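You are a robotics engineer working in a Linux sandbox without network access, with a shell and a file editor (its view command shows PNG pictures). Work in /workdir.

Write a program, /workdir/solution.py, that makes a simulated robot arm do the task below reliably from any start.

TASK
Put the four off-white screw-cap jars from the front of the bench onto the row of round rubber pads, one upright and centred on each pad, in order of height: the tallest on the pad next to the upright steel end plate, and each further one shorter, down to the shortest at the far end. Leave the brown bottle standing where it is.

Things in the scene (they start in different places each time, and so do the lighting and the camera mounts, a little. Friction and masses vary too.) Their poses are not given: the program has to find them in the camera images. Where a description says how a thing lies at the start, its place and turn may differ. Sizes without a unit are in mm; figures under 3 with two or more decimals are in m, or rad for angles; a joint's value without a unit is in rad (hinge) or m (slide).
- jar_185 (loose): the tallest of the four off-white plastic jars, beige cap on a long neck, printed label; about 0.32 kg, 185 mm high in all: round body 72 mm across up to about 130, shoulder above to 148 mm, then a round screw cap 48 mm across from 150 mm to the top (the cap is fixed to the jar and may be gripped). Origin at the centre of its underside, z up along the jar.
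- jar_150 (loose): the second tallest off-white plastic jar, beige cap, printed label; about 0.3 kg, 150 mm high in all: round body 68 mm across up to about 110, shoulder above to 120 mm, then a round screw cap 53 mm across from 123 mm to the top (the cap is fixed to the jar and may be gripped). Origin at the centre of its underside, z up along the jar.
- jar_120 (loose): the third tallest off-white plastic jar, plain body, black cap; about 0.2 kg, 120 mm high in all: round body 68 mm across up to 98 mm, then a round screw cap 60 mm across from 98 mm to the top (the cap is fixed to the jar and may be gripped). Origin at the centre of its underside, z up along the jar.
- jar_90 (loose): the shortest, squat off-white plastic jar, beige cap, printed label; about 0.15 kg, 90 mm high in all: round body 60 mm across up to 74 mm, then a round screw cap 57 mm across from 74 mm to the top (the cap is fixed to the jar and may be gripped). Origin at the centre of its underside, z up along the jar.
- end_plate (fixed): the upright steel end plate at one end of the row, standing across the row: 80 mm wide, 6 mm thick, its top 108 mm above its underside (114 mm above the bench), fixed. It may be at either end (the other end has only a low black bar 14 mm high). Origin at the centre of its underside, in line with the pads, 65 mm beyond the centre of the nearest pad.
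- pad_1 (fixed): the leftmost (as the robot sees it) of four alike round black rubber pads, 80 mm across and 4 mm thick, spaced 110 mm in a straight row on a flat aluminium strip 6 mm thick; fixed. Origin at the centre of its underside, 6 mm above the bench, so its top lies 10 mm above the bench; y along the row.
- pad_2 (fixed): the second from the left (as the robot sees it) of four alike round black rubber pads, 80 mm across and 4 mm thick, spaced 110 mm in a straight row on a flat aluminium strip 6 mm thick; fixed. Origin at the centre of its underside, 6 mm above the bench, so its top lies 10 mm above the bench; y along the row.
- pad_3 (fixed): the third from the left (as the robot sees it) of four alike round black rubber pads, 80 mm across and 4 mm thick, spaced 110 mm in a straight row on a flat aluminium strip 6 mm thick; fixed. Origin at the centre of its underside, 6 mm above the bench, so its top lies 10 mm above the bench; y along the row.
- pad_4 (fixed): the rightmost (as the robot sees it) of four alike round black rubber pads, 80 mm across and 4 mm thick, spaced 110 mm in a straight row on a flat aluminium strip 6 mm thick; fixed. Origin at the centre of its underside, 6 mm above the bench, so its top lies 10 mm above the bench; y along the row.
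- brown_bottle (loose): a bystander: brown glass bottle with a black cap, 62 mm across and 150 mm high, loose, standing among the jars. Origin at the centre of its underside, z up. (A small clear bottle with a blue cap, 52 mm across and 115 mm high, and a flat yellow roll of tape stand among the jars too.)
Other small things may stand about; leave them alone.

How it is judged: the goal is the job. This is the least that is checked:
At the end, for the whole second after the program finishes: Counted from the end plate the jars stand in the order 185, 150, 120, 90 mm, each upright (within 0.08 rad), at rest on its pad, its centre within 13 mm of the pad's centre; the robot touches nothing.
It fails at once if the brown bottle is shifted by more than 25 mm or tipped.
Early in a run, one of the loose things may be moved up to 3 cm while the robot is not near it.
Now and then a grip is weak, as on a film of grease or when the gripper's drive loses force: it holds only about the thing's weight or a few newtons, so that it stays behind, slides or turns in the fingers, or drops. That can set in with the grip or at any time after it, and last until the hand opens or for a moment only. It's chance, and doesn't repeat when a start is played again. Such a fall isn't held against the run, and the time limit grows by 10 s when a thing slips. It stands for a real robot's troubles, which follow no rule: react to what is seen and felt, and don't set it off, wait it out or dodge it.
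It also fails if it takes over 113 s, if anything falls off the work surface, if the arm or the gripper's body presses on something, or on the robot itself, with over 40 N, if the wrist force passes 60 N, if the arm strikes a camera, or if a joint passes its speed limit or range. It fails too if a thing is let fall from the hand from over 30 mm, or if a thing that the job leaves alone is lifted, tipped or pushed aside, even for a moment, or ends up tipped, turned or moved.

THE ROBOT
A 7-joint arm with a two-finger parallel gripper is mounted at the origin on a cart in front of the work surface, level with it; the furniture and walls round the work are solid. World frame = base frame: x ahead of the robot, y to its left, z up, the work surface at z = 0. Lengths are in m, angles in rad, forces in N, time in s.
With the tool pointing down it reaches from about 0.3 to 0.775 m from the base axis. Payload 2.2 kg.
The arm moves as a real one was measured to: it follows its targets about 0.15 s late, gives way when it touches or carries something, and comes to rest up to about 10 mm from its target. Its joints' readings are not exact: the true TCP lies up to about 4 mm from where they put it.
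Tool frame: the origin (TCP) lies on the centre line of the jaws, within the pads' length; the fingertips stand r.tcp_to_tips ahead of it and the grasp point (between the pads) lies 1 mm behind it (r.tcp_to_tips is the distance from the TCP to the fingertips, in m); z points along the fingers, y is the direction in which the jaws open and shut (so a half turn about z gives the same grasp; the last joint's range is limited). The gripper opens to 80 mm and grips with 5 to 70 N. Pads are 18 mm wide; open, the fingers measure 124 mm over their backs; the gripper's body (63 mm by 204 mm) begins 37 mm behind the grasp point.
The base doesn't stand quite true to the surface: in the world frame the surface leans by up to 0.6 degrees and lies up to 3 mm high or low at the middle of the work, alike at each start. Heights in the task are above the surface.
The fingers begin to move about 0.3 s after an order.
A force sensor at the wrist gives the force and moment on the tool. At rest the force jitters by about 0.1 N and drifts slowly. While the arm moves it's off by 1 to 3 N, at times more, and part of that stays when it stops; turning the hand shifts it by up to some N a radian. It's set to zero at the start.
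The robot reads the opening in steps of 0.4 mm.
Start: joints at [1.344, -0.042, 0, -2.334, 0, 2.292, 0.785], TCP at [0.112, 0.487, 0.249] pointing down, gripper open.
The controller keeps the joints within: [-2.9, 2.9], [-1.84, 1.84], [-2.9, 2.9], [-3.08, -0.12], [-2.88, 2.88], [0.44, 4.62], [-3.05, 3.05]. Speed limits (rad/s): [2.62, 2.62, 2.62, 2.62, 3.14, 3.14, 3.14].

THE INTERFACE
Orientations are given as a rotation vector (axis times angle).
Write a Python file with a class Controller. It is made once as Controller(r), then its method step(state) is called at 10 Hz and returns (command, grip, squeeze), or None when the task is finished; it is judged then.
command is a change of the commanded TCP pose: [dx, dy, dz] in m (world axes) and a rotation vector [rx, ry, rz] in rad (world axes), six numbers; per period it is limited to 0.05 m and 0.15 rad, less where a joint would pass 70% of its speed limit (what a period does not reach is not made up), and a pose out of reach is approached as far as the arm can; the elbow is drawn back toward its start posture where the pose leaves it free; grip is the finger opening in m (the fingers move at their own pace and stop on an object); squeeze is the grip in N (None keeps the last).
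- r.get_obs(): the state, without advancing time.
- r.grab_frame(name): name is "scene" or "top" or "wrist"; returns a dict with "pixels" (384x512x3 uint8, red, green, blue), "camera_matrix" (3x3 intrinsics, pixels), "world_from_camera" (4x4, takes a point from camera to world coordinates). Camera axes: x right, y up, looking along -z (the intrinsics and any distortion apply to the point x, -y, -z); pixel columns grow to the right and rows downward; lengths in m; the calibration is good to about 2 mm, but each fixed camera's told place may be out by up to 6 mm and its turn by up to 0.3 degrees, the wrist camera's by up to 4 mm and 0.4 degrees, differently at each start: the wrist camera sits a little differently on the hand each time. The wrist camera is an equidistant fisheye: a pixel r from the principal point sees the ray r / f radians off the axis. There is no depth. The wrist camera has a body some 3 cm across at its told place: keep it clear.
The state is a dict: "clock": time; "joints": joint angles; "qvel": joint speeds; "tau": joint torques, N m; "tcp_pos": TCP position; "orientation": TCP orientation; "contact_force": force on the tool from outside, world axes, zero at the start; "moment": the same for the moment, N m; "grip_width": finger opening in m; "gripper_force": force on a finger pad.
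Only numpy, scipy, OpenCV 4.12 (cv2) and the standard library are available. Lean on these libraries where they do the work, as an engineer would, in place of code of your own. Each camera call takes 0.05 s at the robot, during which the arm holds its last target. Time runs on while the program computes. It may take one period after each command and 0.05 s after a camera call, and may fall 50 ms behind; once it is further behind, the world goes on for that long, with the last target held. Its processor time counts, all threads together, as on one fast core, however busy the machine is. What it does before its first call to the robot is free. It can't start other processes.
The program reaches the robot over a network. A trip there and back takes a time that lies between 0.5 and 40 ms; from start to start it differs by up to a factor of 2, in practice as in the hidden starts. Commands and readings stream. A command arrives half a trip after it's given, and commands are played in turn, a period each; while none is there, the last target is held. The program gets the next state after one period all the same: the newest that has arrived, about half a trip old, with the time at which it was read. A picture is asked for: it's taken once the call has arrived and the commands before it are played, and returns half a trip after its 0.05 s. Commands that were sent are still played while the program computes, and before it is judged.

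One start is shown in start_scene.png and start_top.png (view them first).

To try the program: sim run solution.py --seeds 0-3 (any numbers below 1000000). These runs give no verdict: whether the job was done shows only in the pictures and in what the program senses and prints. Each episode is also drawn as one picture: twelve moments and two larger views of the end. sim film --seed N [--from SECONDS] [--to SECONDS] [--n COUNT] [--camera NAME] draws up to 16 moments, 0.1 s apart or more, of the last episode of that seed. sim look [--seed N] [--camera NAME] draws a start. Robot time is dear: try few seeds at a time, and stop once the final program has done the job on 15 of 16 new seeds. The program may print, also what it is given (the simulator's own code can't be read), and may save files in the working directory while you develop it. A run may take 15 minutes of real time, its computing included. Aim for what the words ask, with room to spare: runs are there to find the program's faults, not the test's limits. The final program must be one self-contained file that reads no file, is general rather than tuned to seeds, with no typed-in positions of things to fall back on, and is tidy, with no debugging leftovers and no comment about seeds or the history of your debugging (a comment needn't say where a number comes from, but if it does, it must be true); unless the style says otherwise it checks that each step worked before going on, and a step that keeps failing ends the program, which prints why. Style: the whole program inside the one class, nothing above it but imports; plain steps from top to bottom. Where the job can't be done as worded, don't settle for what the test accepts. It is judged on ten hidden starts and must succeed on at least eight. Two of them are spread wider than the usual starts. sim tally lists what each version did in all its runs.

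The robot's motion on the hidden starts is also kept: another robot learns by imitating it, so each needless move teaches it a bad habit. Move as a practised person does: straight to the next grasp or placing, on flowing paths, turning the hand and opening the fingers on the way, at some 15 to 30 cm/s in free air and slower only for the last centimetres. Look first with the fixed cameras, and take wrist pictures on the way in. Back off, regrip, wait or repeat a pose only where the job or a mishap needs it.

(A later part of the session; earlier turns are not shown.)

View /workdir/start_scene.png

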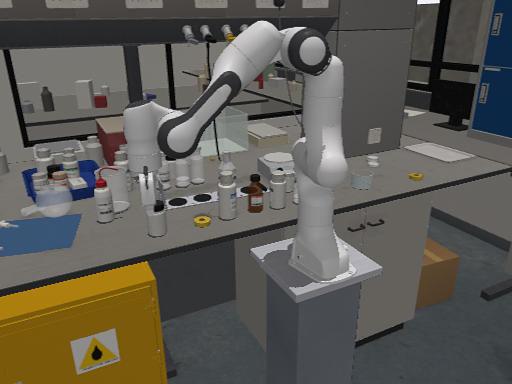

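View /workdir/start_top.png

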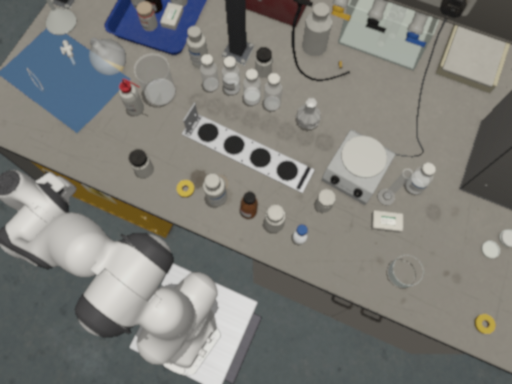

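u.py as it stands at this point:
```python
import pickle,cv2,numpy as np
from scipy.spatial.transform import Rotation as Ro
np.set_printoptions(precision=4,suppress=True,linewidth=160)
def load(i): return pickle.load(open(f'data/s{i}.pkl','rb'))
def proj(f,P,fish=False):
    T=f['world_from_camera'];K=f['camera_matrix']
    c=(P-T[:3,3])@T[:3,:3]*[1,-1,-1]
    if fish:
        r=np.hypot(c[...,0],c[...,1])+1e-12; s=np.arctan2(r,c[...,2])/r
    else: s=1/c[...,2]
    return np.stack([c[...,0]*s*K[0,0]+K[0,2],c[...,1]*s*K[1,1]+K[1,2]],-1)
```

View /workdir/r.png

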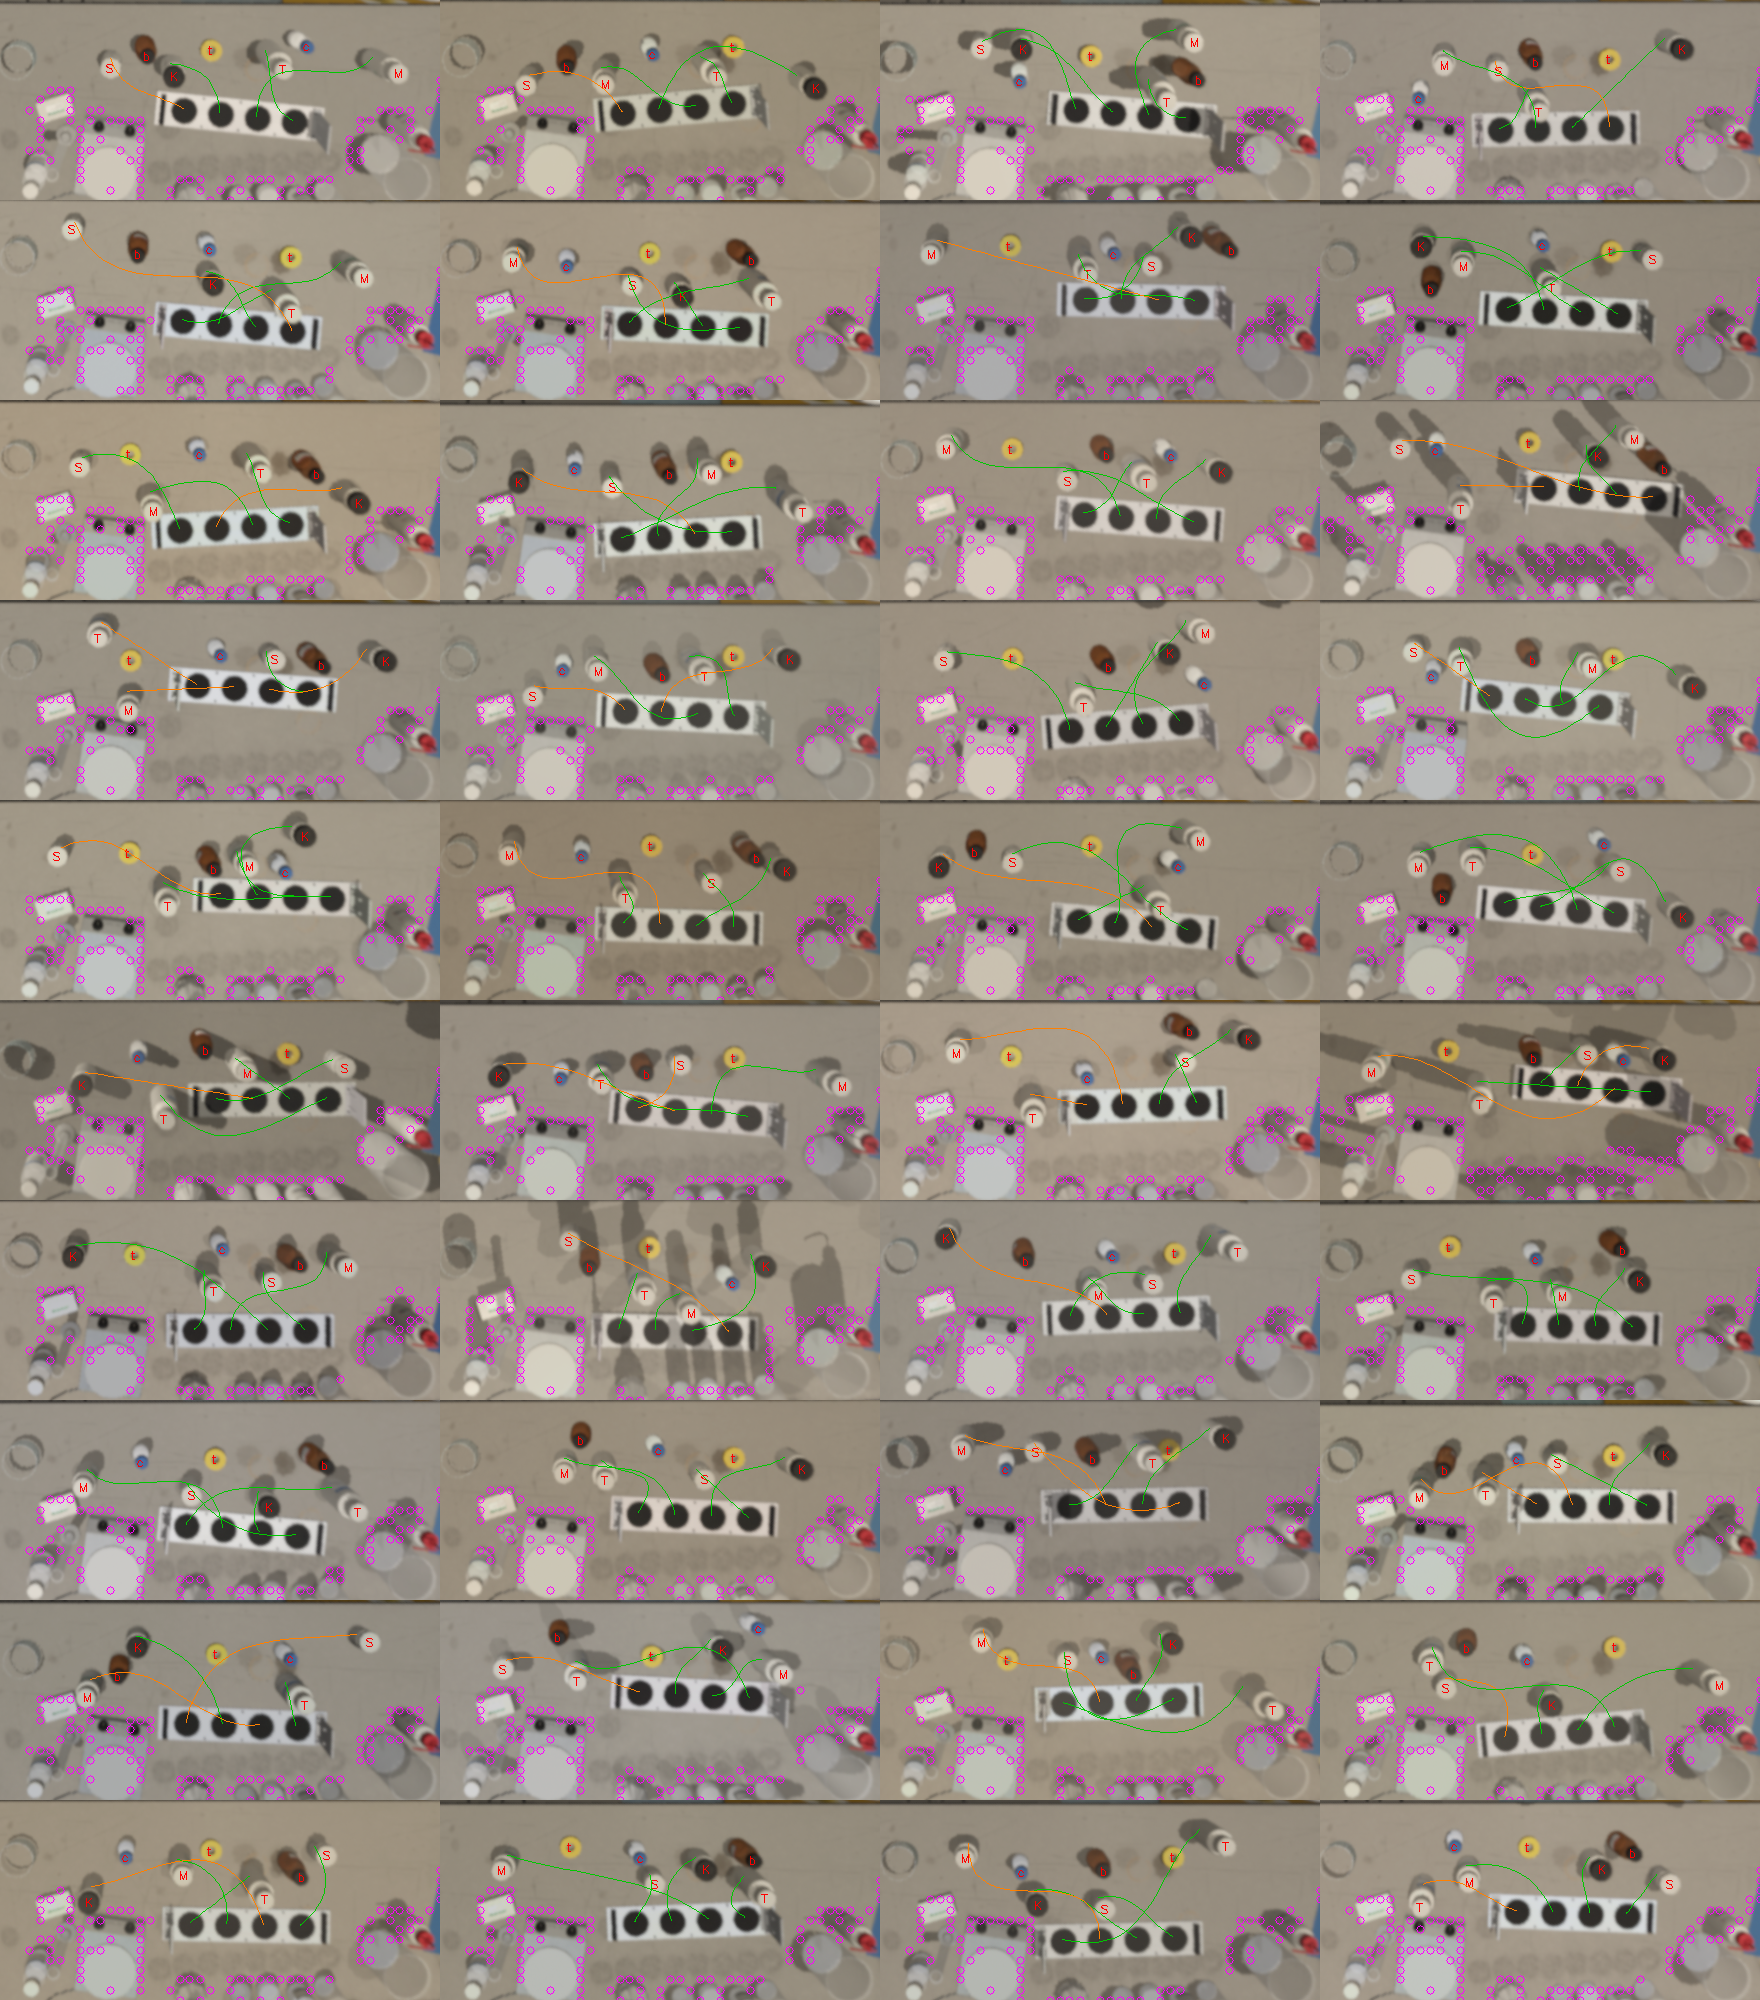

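```bash
cd /workdir; cat > tail.py <<'E'

import pickle
Base=Controller
class Controller(Base):
    def __init__(s,r):
        s.log=[];s.fr=[];s.ev=[]; super().__init__(r)
    def picture(s,c):
        f=super().picture(c); s.fr.append(dict({k:v for k,v in f.items() if k!='edges'},t=s.state['clock'],places=dict(s.places),state=s.state)); return f
    def locate(s,f,n,reach,*a,**k):
        o=super().locate(f,n,reach,*a,**k); s.ev.append((s.state['clock'],len(s.fr)-1,'w' if f['wrist'] else 'T',n,reach,o[0],o[1],o[1]-s.places[n])); return o
    def refine_row(s,f):
        a=s.top_error; super().refine_row(f); s.ev.append((s.state['clock'],len(s.fr)-1,'w','row',0,float(abs(a-s.top_error).sum()>0),-s.top_error,a-s.top_error))
    def step(s,st):
        try: o=super().step(st)
        except Exception:
            import traceback; print(traceback.format_exc()); o=None
        s.log.append((st,s.target.copy(),s.trim.copy(),s.grip))
        if o is None:
            key=int(s.fr[1]['pixels'].astype(int).sum()); print('key',key)
            pickle.dump((s.log,s.fr,s.ev),open('data/r_%d.pkl'%key,'wb'))
        return o
E
cat > go.sh <<'E'
cat solution.py tail.py $2 > dev.py; sim run dev.py --seeds $1 > o.txt; grep -v 'key \|printed:' o.txt
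python3 - <<'F'
import re,os
for s,k in re.findall(r'seed (\d+):(?:(?!seed \d+:).)*?key (\d+)',open('o.txt').read(),re.S): os.rename(f'data/r_{k}.pkl',f'data/r{s}.pkl')
F
E
cat > show.py <<'E'
from u import *; import sys
log,fr,ev=pickle.load(open(f'data/r{sys.argv[1]}.pkl','rb')); a,b=map(float,sys.argv[2:4]); m=sys.argv[4]
L=[]
if 'l' in m:
  for st,c,tr,g in log:
    R=Ro.from_rotvec(st['orientation']).as_matrix()
    L.append((st['clock'],' '.join(map(str,((c*1e3).round().astype(int),'e',((st['tcp_pos']-c[:3])*1e3).round(1),'lean',(R[:2,2]*1e3).round(),'F',st['contact_force'].round(1),g,round(st['grip_width']*1e3,1),round(st['gripper_force'],1))))))
if 'e' in m:
  for e in ev:
    if e[5]: L.append((e[0],'    > %d %s %s %.3f sc %.2f %s %s'%(*e[1:6],(e[6]*1e3).round(1),(e[7]*1e3).round(1))))
for t,s in sorted(L,key=lambda x:x[0]):
    if a<=t<=b: print('%.2f'%t,s)
if 'p' in m:
    ims=[cv2.putText(f['pixels'][...,::-1].copy(),'%d %.1f'%(k,f['t']),(5,20),0,.7,(0,0,255),2) for k,f in enumerate(fr) if a<=f['t']<=b][:16]
    ims+=[0*ims[0]]*(-len(ims)%4); cv2.imwrite('w.png',cv2.resize(np.vstack([np.hstack(ims[i:i+4]) for i in range(0,len(ims),4)]),None,fx=.8,fy=.8,interpolation=cv2.INTER_AREA))
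E
sh go.sh 0-1; python3 show.py 0 0 11 lep
```

View /workdir/w.png

```text
seed 0: ran (47.83 s, 0.8 s of it while the program computed)
  peaks (forces smoothed over 0.04 s; joint_speed as a share of its limit): {'wrist_N': 25.11, 'joint_speed': 0.38}
      8.5 s: jar_185 stands 9.6 mm from its pad's centre
     14.9 s: jar_185 stands 8.2 mm from its pad's centre
     20.6 s: jar_185 stands 4.6 mm from its pad's centre
     29.3 s: jar_150 stands 5.4 mm from its pad's centre
     37.9 s: jar_90 stands 3.7 mm from its pad's centre
     45.6 s: jar_120 stands 2.9 mm from its pad's centre
     46.5 s: all four jars are on their pads
seed 1: ran (44.43 s, 0.92 s of it while the program computed)
  peaks (forces smoothed over 0.04 s; joint_speed as a share of its limit): {'wrist_N': 14.75, 'joint_speed': 0.46}
     12.7 s: jar_90 stands 2.8 mm from its pad's centre
     20.4 s: jar_150 stands 7.1 mm from its pad's centre
     26.5 s: jar_150 stands 3.7 mm from its pad's centre
     33.7 s: jar_185 stands 1.8 mm from its pad's centre
     42.2 s: jar_120 stands 0.6 mm from its pad's centre
     43.1 s: all four jars are on their pads
seed 0 drawn, picture: /workdir/pics/film_43_0.png
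seed 1 drawn, picture: /workdir/pics/film_43_1.png
2 run
0.00 [ 114  484  248 1344] e [-2.   2.1  0.1] lean [-1. -2.] F [0. 0. 0.] 0.08 80.5 0.0
1.13 [ 120  478  248 1344] e [-7.8  8.1  0.5] lean [-1. -2.] F [ 0.1  0.1 -0. ] 0.08 80.5 0.0
1.23 [ 130  468  247 1344] e [-17.4  18.    1.1] lean [-1. -3.] F [-0.3  0.1 -0.1] 0.08 80.5 0.0
1.33 [ 143  454  246 1344] e [-29.   30.5   0.9] lean [-1. -5.] F [-1.6  0.7  0. ] 0.08 80.5 0.0
1.43 [ 161  436  245 1344] e [-39.5  43.6  -0.7] lean [ -3. -11.] F [-0.4 -0.2 -0.5] 0.08 80.1 0.0
1.53 [ 180  416  244 1344] e [-46.   53.4  -2.1] lean [ -7. -18.] F [-1.3  1.6 -0.8] 0.08 80.1 0.0
1.63 [ 199  397  243 1344] e [-48.6  58.4  -2.1] lean [-11. -23.] F [-0.2  0.8  1.2] 0.08 80.1 0.0
1.73 [ 217  378  241 1344] e [-48.5  59.   -0.9] lean [-16. -25.] F [ 1.1  1.6 -0.3] 0.08 80.1 0.0
1.83 [ 236  358  240 1344] e [-48.   56.9   1.1] lean [-18. -26.] F [ 0.3  0.5 -0.2] 0.08 80.1 0.0
1.93 [ 255  339  239 1344] e [-48.7  54.6   3.1] lean [-19. -22.] F [1.9 0.2 0.6] 0.08 80.1 0.0
2.03 [ 274  320  238 1344] e [-50.2  52.8   4.5] lean [-17. -15.] F [1.6 0.7 0.4] 0.08 80.1 0.0
2.13 [ 293  300  236 1344] e [-51.6  51.5   5. ] lean [-14.  -8.] F [-0.7  0.2  1.1] 0.08 80.1 0.0
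2.23 [ 312  281  235 1344] e [-52.6  50.5   5.1] lean [-11.  -1.] F [-0.1  0.8  0.5] 0.08 80.1 0.0
2.33 [ 330  261  234 1344] e [-53.2  49.9   5. ] lean [-8.  5.] F [0.6 2.1 0.3] 0.08 80.1 0.0
2.43 [ 349  242  233 1344] e [-53.6  49.7   5. ] lean [-4. 10.] F [ 0.6  0.3 -1.5] 0.08 80.1 0.0
2.53 [ 363  226  234 1344] e [-48.9  45.9   3.1] lean [-2. 14.] F [-2.8 -0.2  0.3] 0.08 80.1 0.0
2.53     > 3 w clear bottle 0.006 sc 0.71 [378.3 250.1  -6.6] [-1.6 -2.7 -6.6]
2.53     > 3 w tape 0.006 sc 0.78 [412.6  -5.1  -4.3] [-3.6 -6.3 -4.3]
2.53     > 3 w jar_185 0.042 sc 0.60 [416.5 171.1   2.5] [-5.9  4.4  2.5]
2.71 [ 378  211  233 1344] e [-35.5  28.7   3. ] lean [ 3. 24.] F [ 1.6 -1.3 -1. ] 0.08 80.1 0.0
2.81 [ 391  197  232 1344] e [-42.2  33.9   3.9] lean [ 4. 28.] F [ 0.   0.4 -0.4] 0.08 80.1 0.0
2.91 [ 403  185  231 1344] e [-45.3  36.4   6.2] lean [ 7. 30.] F [-0.4  0.3 -0.1] 0.08 80.1 0.0
3.01 [ 411  177  227 1344] e [-39.2  30.   10.6] lean [10. 30.] F [-1.9 -1.7  0.8] 0.08 80.1 0.0
3.11 [ 415  173  220 1344] e [-27.9  18.6  17. ] lean [13. 26.] F [1.6 0.9 0.2] 0.08 80.1 0.0
3.21 [ 419  166  207 1344] e [-19.4  13.8  27.5] lean [14. 17.] F [ 0.  -1.6  0.3] 0.08 80.1 0.0
3.21     > 4 w row 0.000 sc 1.00 [-6.2  1.1 -0.5] [-6.2  1.1 -0.5]
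3.21     > 4 w clear bottle 0.006 sc 0.85 [374.5 253.   -4.7] [ 0.8 -0.9 -4.2]
3.21     > 4 w tape 0.006 sc 0.67 [411.2  -4.8  -4.1] [ 1.1 -7.2 -3.6]
3.21     > 4 w jar_185 0.042 sc 0.67 [418.9 166.    0.6] [ 8.6 -6.3 -1.4]
3.39 [ 419  166  198 1344] e [-7.7  5.8 26. ] lean [13. -5.] F [-0.  -0.7 -0.1] 0.08 80.1 0.0
3.49 [ 419  166  198 1344] e [-5.4  5.1 19.2] lean [ 11. -13.] F [0.1 1.5 0.1] 0.08 80.1 0.0
3.59 [ 419  166  189 1344] e [-2.7  2.4 18.6] lean [  7. -16.] F [-0.4  0.3  0.1] 0.08 80.1 0.0
3.69 [ 419  166  182 1344] e [-0.7  0.5 16.6] lean [  3. -18.] F [ 0.  -0.7 -0.6] 0.08 80.1 0.0
3.79 [ 419  166  176 1344] e [ 0.5  0.1 17. ] lean [  1. -17.] F [ 0.1 -0.4  0.2] 0.08 80.1 0.0
3.89 [ 419  166  170 1344] e [ 1.4  0.4 17.1] lean [ -0. -13.] F [ 0.3  0.2 -0.5] 0.08 80.1 0.0
3.99 [ 419  166  166 1344] e [ 2.3  0.7 15.7] lean [ -2. -11.] F [0.  1.  0.5] 0.08 80.1 0.0
4.09 [ 419  166  164 1344] e [ 2.7  0.8 11.4] lean [-4. -9.] F [ 0.2 -0.2  0.1] 0.08 80.1 0.0
4.19 [ 419  166  164 1344] e [2.7 0.9 5.5] lean [-5. -7.] F [ 0.4 -0.7 -0.1] 0.0 80.1 0.0
4.29 [ 419  166  164 1344] e [2.6 0.9 0.9] lean [-5. -6.] F [-0.3  0.2 -0.4] 0.0 80.1 0.0
4.29     > 5 T brown bottle 0.006 sc 0.66 [ 390.4 -192.7   -0.5] [0. 0. 0.]
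4.29     > 5 T clear bottle 0.006 sc 0.22 [375.2 262.1  -0.5] [1.5 8.2 0. ]
4.29     > 5 T clear bottle 0.036 sc 0.23 [354.8 231.6  -0.5] [-18.9 -22.3   0. ]
4.29     > 5 T tape 0.006 sc 0.86 [410.8   2.2  -0.5] [ 0.8 -0.2  0. ]
4.29     > 5 T jar_120 0.006 sc 0.68 [ 455.6 -116.2   -0.5] [0.  0.3 0. ]
4.29     > 5 T jar_150 0.006 sc 0.38 [439.1 488.8  -0.5] [2.8 0.3 0. ]
4.29     > 5 T jar_150 0.036 sc 0.63 [447.8 502.8  -0.5] [11.5 14.3  0. ]
4.29     > 5 T jar_90 0.006 sc 0.76 [ 442.  -293.5   -0.5] [1.2 2.5 0. ]
4.47 [ 419  166  164 1344] e [ 2.6  0.9 -1.7] lean [-3. -3.] F [ 0.2  0.6 -0.5] 0.0 80.1 0.0
4.58 [ 419  166  164 1344] e [ 2.9  0.8 -1.6] lean [-2. -3.] F [-0.   0.1 -0.1] 0.0 77.9 0.0
4.67 [ 419  166  164 1344] e [ 2.9  0.8 -1.6] lean [-2. -2.] F [-0.1  0.1 -0.3] 0.0 69.2 0.0
4.78 [ 419  166  164 1344] e [ 2.9  0.9 -1.6] lean [-2. -2.] F [-0.2 -0.1  0. ] 0.0 59.3 0.0
4.88 [ 419  166  164 1344] e [ 2.8  1.  -1.6] lean [-2. -2.] F [-0.3  0.   0.1] 0.0 49.5 0.1
4.97 [ 419  166  164 1344] e [ 2.9  1.  -1.6] lean [-2. -2.] F [-0.1 -0.  -0.6] 0.0 48.0 39.6
5.08 [ 419  166  166 1344] e [ 2.9  1.  -4.4] lean [-2. -2.] F [ 0.  -0.  -0.2] 0.0 48.0 39.6
5.17 [ 419  166  175 1344] e [  2.9   1.  -12.7] lean [-2. -2.] F [-0.3 -0.1  0.2] 0.0 48.0 39.6
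5.28 [ 419  166  188 1344] e [  2.5   0.9 -26.3] lean [-2. -2.] F [-0.3  0.   0.6] 0.0 48.0 39.6
5.38 [ 422  167  200 1344] e [  0.1   0.1 -37.6] lean [-2. -1.] F [-0.2  0.3 -2.8] 0.0 48.0 39.6
5.38     > 6 w jar_185 0.006 sc 0.56 [419.5 166.    0. ] [ 0.  -0.3 -1.4]
5.38     > 6 w jar_185 0.006 sc 0.54 [419.7 167.    0.8] [0.2 0.7 7.4]
5.38     > 6 w jar_185 0.006 sc 0.43 [420.5 162.2  -7.3] [ 1.1 -4.1  7.3]
5.56 [ 428  169  206 1344] e [ -1.7   0.5 -32.5] lean [17. 12.] F [ 0.9  0.5 -0.8] 0.0 48.0 39.6
5.66 [ 439  172  208 1344] e [-12.6  -1.9 -26.7] lean [22. 18.] F [ 0.2  0.4 -2.4] 0.0 48.0 39.6
5.76 [ 457  175  209 1344] e [-28.7  -4.7 -17.5] lean [23. 23.] F [-0.1 -0.9 -1.9] 0.0 48.0 39.6
5.86 [ 480  179  209 1344] e [-47.8  -6.7  -7.9] lean [24. 25.] F [-0.7 -0.6 -1.9] 0.0 48.0 39.6
5.96 [ 506  181  209 1344] e [-66.5  -8.3   0.9] lean [26. 25.] F [-0.   0.5 -1.7] 0.0 48.0 39.6
6.06 [ 533  185  209 1344] e [-79.6 -11.    8.9] lean [31. 23.] F [-0.6  0.3 -1.5] 0.0 48.0 39.6
6.16 [ 557  190  209 1344] e [-82.6 -16.3  13.5] lean [36. 15.] F [-2.  -0.  -0.6] 0.0 48.0 39.6
6.26 [ 581  197  208 1344] e [-80.6 -22.3  14.7] lean [37.  3.] F [-2.2 -1.6 -0.6] 0.0 48.0 39.6
6.26     > 7 w jar_185 0.006 sc 0.61 [508.2 174.9  61.7] [-4.1  0.2  3. ]
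6.26     > 7 w jar_185 0.006 sc 0.53 [507.7 172.3  59.7] [-4.9 -2.3  8.9]
6.26     > 7 w jar_185 0.006 sc 0.34 [508.  173.9  49.4] [-4.9 -0.7  6.6]
6.26     > 7 w row 0.000 sc 1.00 [-5.7  0.2  0.3] [ 0.5 -0.9  0.8]
6.44 [ 596  206  208 1344] e [-51.  -23.3   5.3] lean [ 23. -14.] F [ 1.7  0.5 -2.7] 0.0 48.0 39.6
6.54 [ 608  216  208 1344] e [-49.3 -27.7  -1.8] lean [ 11. -21.] F [-1.9 -1.4 -3.4] 0.0 48.0 39.6
6.64 [ 617  226  208 1344] e [-42.5 -30.   -3.1] lean [  7. -21.] F [ 0.6 -0.9 -2.5] 0.0 48.0 39.6
6.74 [ 624  235  207 1344] e [-33.6 -29.5  -1.3] lean [  5. -19.] F [ 0.5 -0.4 -1.7] 0.0 48.0 39.6
6.84 [ 629  243  204 1344] e [-25.9 -27.    2. ] lean [  1. -15.] F [ 1.2 -0.4 -1.2] 0.0 48.0 39.6
6.94 [ 631  247  198 1344] e [-19.1 -21.9   7.6] lean [ -4. -11.] F [ 0.3  0.5 -1.8] 0.0 48.0 39.6
7.04 [ 627  247  193 1344] e [ -7.2 -12.7  11.7] lean [-7. -8.] F [ 0.2 -0.2 -1.6] 0.0 48.0 39.6
7.04     > 8 w jar_185 0.006 sc 0.58 [619.2 235.3  39.5] [ 5.3  1.  -4.3]
7.04     > 8 w jar_185 0.006 sc 0.52 [619.5 234.9  39.3] [5.7 0.7 3.5]
7.04     > 8 w jar_185 0.006 sc 0.48 [619.7 234.   36.7] [ 5.9 -0.1  8.9]
7.04     > 8 w row 0.000 sc 1.00 [-6.5 -1.2 -2.3] [-0.8 -1.4 -2.7]
7.22 [ 627  247  187 1344] e [ 1.9 -3.  10.1] lean [-13.  -5.] F [ 0.3  1.1 -2.7] 0.0 48.0 39.6
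7.33 [ 627  247  181 1344] e [ 3.1 -2.6 10.8] lean [-17.  -7.] F [ 1.3  0.7 -2.2] 0.0 48.0 39.6
7.42 [ 627  247  177 1344] e [ 2.3 -2.9 11.7] lean [-22.  -7.] F [-0.6  0.3 -2.2] 0.0 48.0 39.6
7.53 [ 627  247  175 1344] e [ 1.2 -2.4 10.1] lean [-29.  -7.] F [ 0.2  0.5 -2.3] 0.0 48.0 39.6
7.62 [ 627  247  173 1344] e [-0.6 -1.8  7. ] lean [-36.  -8.] F [-0.4  0.3 -3.2] 0.0 48.0 39.6
7.72 [ 627  247  172 1344] e [-1.7 -1.2  4.4] lean [-40.  -7.] F [-0.7  0.4 -2.9] 0.0 48.0 39.6
7.83 [ 627  247  174 1344] e [-1.8 -0.6  0. ] lean [-38.  -5.] F [-0.7  0.4 -0.7] 0.08 48.0 39.7
7.92 [ 627  247  174 1344] e [-1.6 -0.3 -0. ] lean [-38.  -3.] F [-0.9  0.1  1. ] 0.08 48.0 39.6
7.92     > 9 T brown bottle 0.006 sc 0.66 [ 390.1 -195.    -2.3] [0. 0. 0.]
7.92     > 9 T clear bottle 0.006 sc 0.07 [371.6 257.3  -2.3] [-1.8  5.7  0. ]
7.92     > 9 T clear bottle 0.036 sc 0.24 [410.2 235.   -2.3] [ 36.8 -16.6   0. ]
7.92     > 9 T tape 0.006 sc 0.83 [409.2  -0.4  -2.3] [-0.5 -0.5  0. ]
7.92     > 9 T jar_120 0.006 sc 0.65 [ 455.3 -119.1   -2.3] [ 0.  -0.3  0. ]
7.92     > 9 T jar_150 0.006 sc 0.63 [447.2 500.2  -2.3] [-0.3 -0.3  0. ]
7.92     > 9 T jar_90 0.006 sc 0.76 [ 441.7 -295.8   -2.3] [1.2 2.5 0. ]
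8.11 [ 627  247  174 1344] e [-1.5 -0.4 -0. ] lean [-38.  -1.] F [-0.9 -0.4  2.1] 0.08 48.0 39.7
8.21 [ 627  247  174 1344] e [-1.2 -0.3  0. ] lean [-38.   1.] F [-0.3  0.3  0.3] 0.08 50.3 0.0
8.31 [ 627  247  174 1344] e [-1.1  0.1  0.1] lean [-37.   2.] F [-0.3 -0.1  0.1] 0.08 58.6 0.1
8.41 [ 627  247  174 1344] e [-1.1  0.4  0.1] lean [-37.   4.] F [-0.2 -0.1  0.2] 0.08 68.4 0.0
8.51 [ 626  248  178 1344] e [-0.7 -0.7 -3.8] lean [-37.   5.] F [-0.1  0.4  0. ] 0.08 77.5 0.0
8.51     > 10 w jar_185 0.020 sc 0.57 [616.2 244.7  13.2] [-1.2 -1.1  2.9]
8.51     > 11 w clear bottle 0.006 sc 0.63 [365.7 248.7  -2. ] [-7.8 -3.   0.4]
8.51     > 11 w jar_185 0.042 sc 0.59 [615.9 245.9  14. ] [-0.3  1.2  0.8]
8.77 [ 626  248  187 1344] e [ -0.7  -0.5 -12.8] lean [-38.   8.] F [-0.  0. -0.] 0.08 80.1 0.0
8.87 [ 626  248  202 1344] e [ -0.4  -0.  -27.6] lean [-36.   9.] F [-0.4 -0.1 -0.6] 0.08 80.1 0.0
8.97 [ 626  248  219 1344] e [  0.9   1.6 -42.5] lean [-31.  12.] F [-0.7 -0.9 -0.1] 0.08 80.1 0.0
9.07 [ 625  248  231 1344] e [  5.    3.6 -45.3] lean [-17.  17.] F [-0.9 -0.5 -0.9] 0.08 80.1 0.0
9.17 [ 622  247  236 1344] e [ 11.5   5.6 -34.1] lean [ 6. 23.] F [ 0.8 -0.2 -0.8] 0.08 80.1 0.0
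9.27 [ 618  246  233 1344] e [ 15.2   6.3 -13.1] lean [19. 25.] F [ 1.3 -0.2  0.4] 0.08 80.1 0.0
9.37 [ 617  244  221 1344] e [14.7  8.4 13.3] lean [21. 23.] F [0.2 0.2 1.5] 0.08 80.1 0.0
9.37     > 12 w clear bottle 0.006 sc 0.75 [361.9 247.   -6.3] [-11.5  -4.6  -3.9]
9.37     > 12 w jar_185 0.042 sc 0.67 [616.1 243.4  11.2] [ 0.2 -2.5 -2.8]
9.55 [ 616  243  210 1344] e [ 7.1  5.5 24.8] lean [ 9. 13.] F [-0.1 -0.  -0.4] 0.08 80.1 0.0
9.65 [ 616  243  201 1344] e [ 2.8  3.4 27.5] lean [-3.  6.] F [ 1.2 -0.7  1. ] 0.08 80.1 0.0
9.75 [ 616  243  193 1344] e [-3.2 -0.  26.2] lean [-19.  -3.] F [-0.4 -0.7  0. ] 0.08 80.1 0.0
9.85 [ 616  243  187 1344] e [-6.9 -2.2 23.3] lean [-26.  -8.] F [-0.4  0.   0.7] 0.08 80.1 0.0
9.95 [ 616  243  181 1344] e [-7.9 -3.1 19.8] lean [-24. -10.] F [-0.6  0.6 -0.5] 0.08 80.1 0.0
10.05 [ 616  243  177 1344] e [-7.3 -3.2 16.7] lean [-20. -10.] F [-0.3  0.9 -0.6] 0.08 80.1 0.0
10.15 [ 616  243  174 1344] e [-5.8 -2.8 12.7] lean [-14.  -9.] F [-0.   1.  -0.9] 0.08 80.1 0.0
10.25 [ 616  243  174 1344] e [-4.3 -2.1  7.5] lean [-9. -7.] F [-1.2  0.4  0.2] 0.08 80.1 0.0
10.35 [ 616  243  174 1344] e [-3.  -1.5  3.3] lean [-4. -6.] F [ 0.  -0.6 -0.6] 0.08 80.1 0.0
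10.45 [ 616  243  174 1344] e [-2.  -1.1  0.9] lean [-1. -4.] F [-0.2  0.5 -0.6] 0.0 80.1 0.0
10.55 [ 616  243  174 1344] e [-1.3 -0.8  0.7] lean [ 2. -2.] F [0.2 0.2 0.3] 0.0 80.1 0.0
10.55     > 13 T brown bottle 0.006 sc 0.66 [ 390.1 -195.    -2.3] [0. 0. 0.]
10.55     > 13 T clear bottle 0.006 sc 0.05 [365.2 250.1  -2.3] [-8.2 -1.5  0. ]
10.55     > 13 T clear bottle 0.036 sc 0.23 [402.2 228.1  -2.3] [ 28.8 -23.5   0. ]
10.55     > 13 T tape 0.006 sc 0.83 [409.4  -0.5  -2.3] [-0.3 -0.6  0. ]
10.55     > 13 T jar_120 0.006 sc 0.65 [ 455.3 -119.1   -2.3] [ 0.  -0.3  0. ]
10.55     > 13 T jar_150 0.006 sc 0.63 [447.2 500.2  -2.3] [-0.3 -0.3  0. ]
10.55     > 13 T jar_90 0.006 sc 0.76 [ 441.7 -295.8   -2.3] [1.2 2.5 0. ]
10.73 [ 616  243  174 1344] e [-0.9 -0.5  0.9] lean [ 4. -0.] F [-0.  -0.  -0.2] 0.0 80.1 0.0
10.83 [ 616  243  174 1344] e [-0.8 -0.5  0.9] lean [4. 0.] F [-0.2 -0.   0.1] 0.0 77.9 0.0
10.93 [ 616  243  174 1344] e [-0.8 -0.4  0.9] lean [4. 0.] F [ 0.1 -0.1 -0.1] 0.0 69.2 0.0
```

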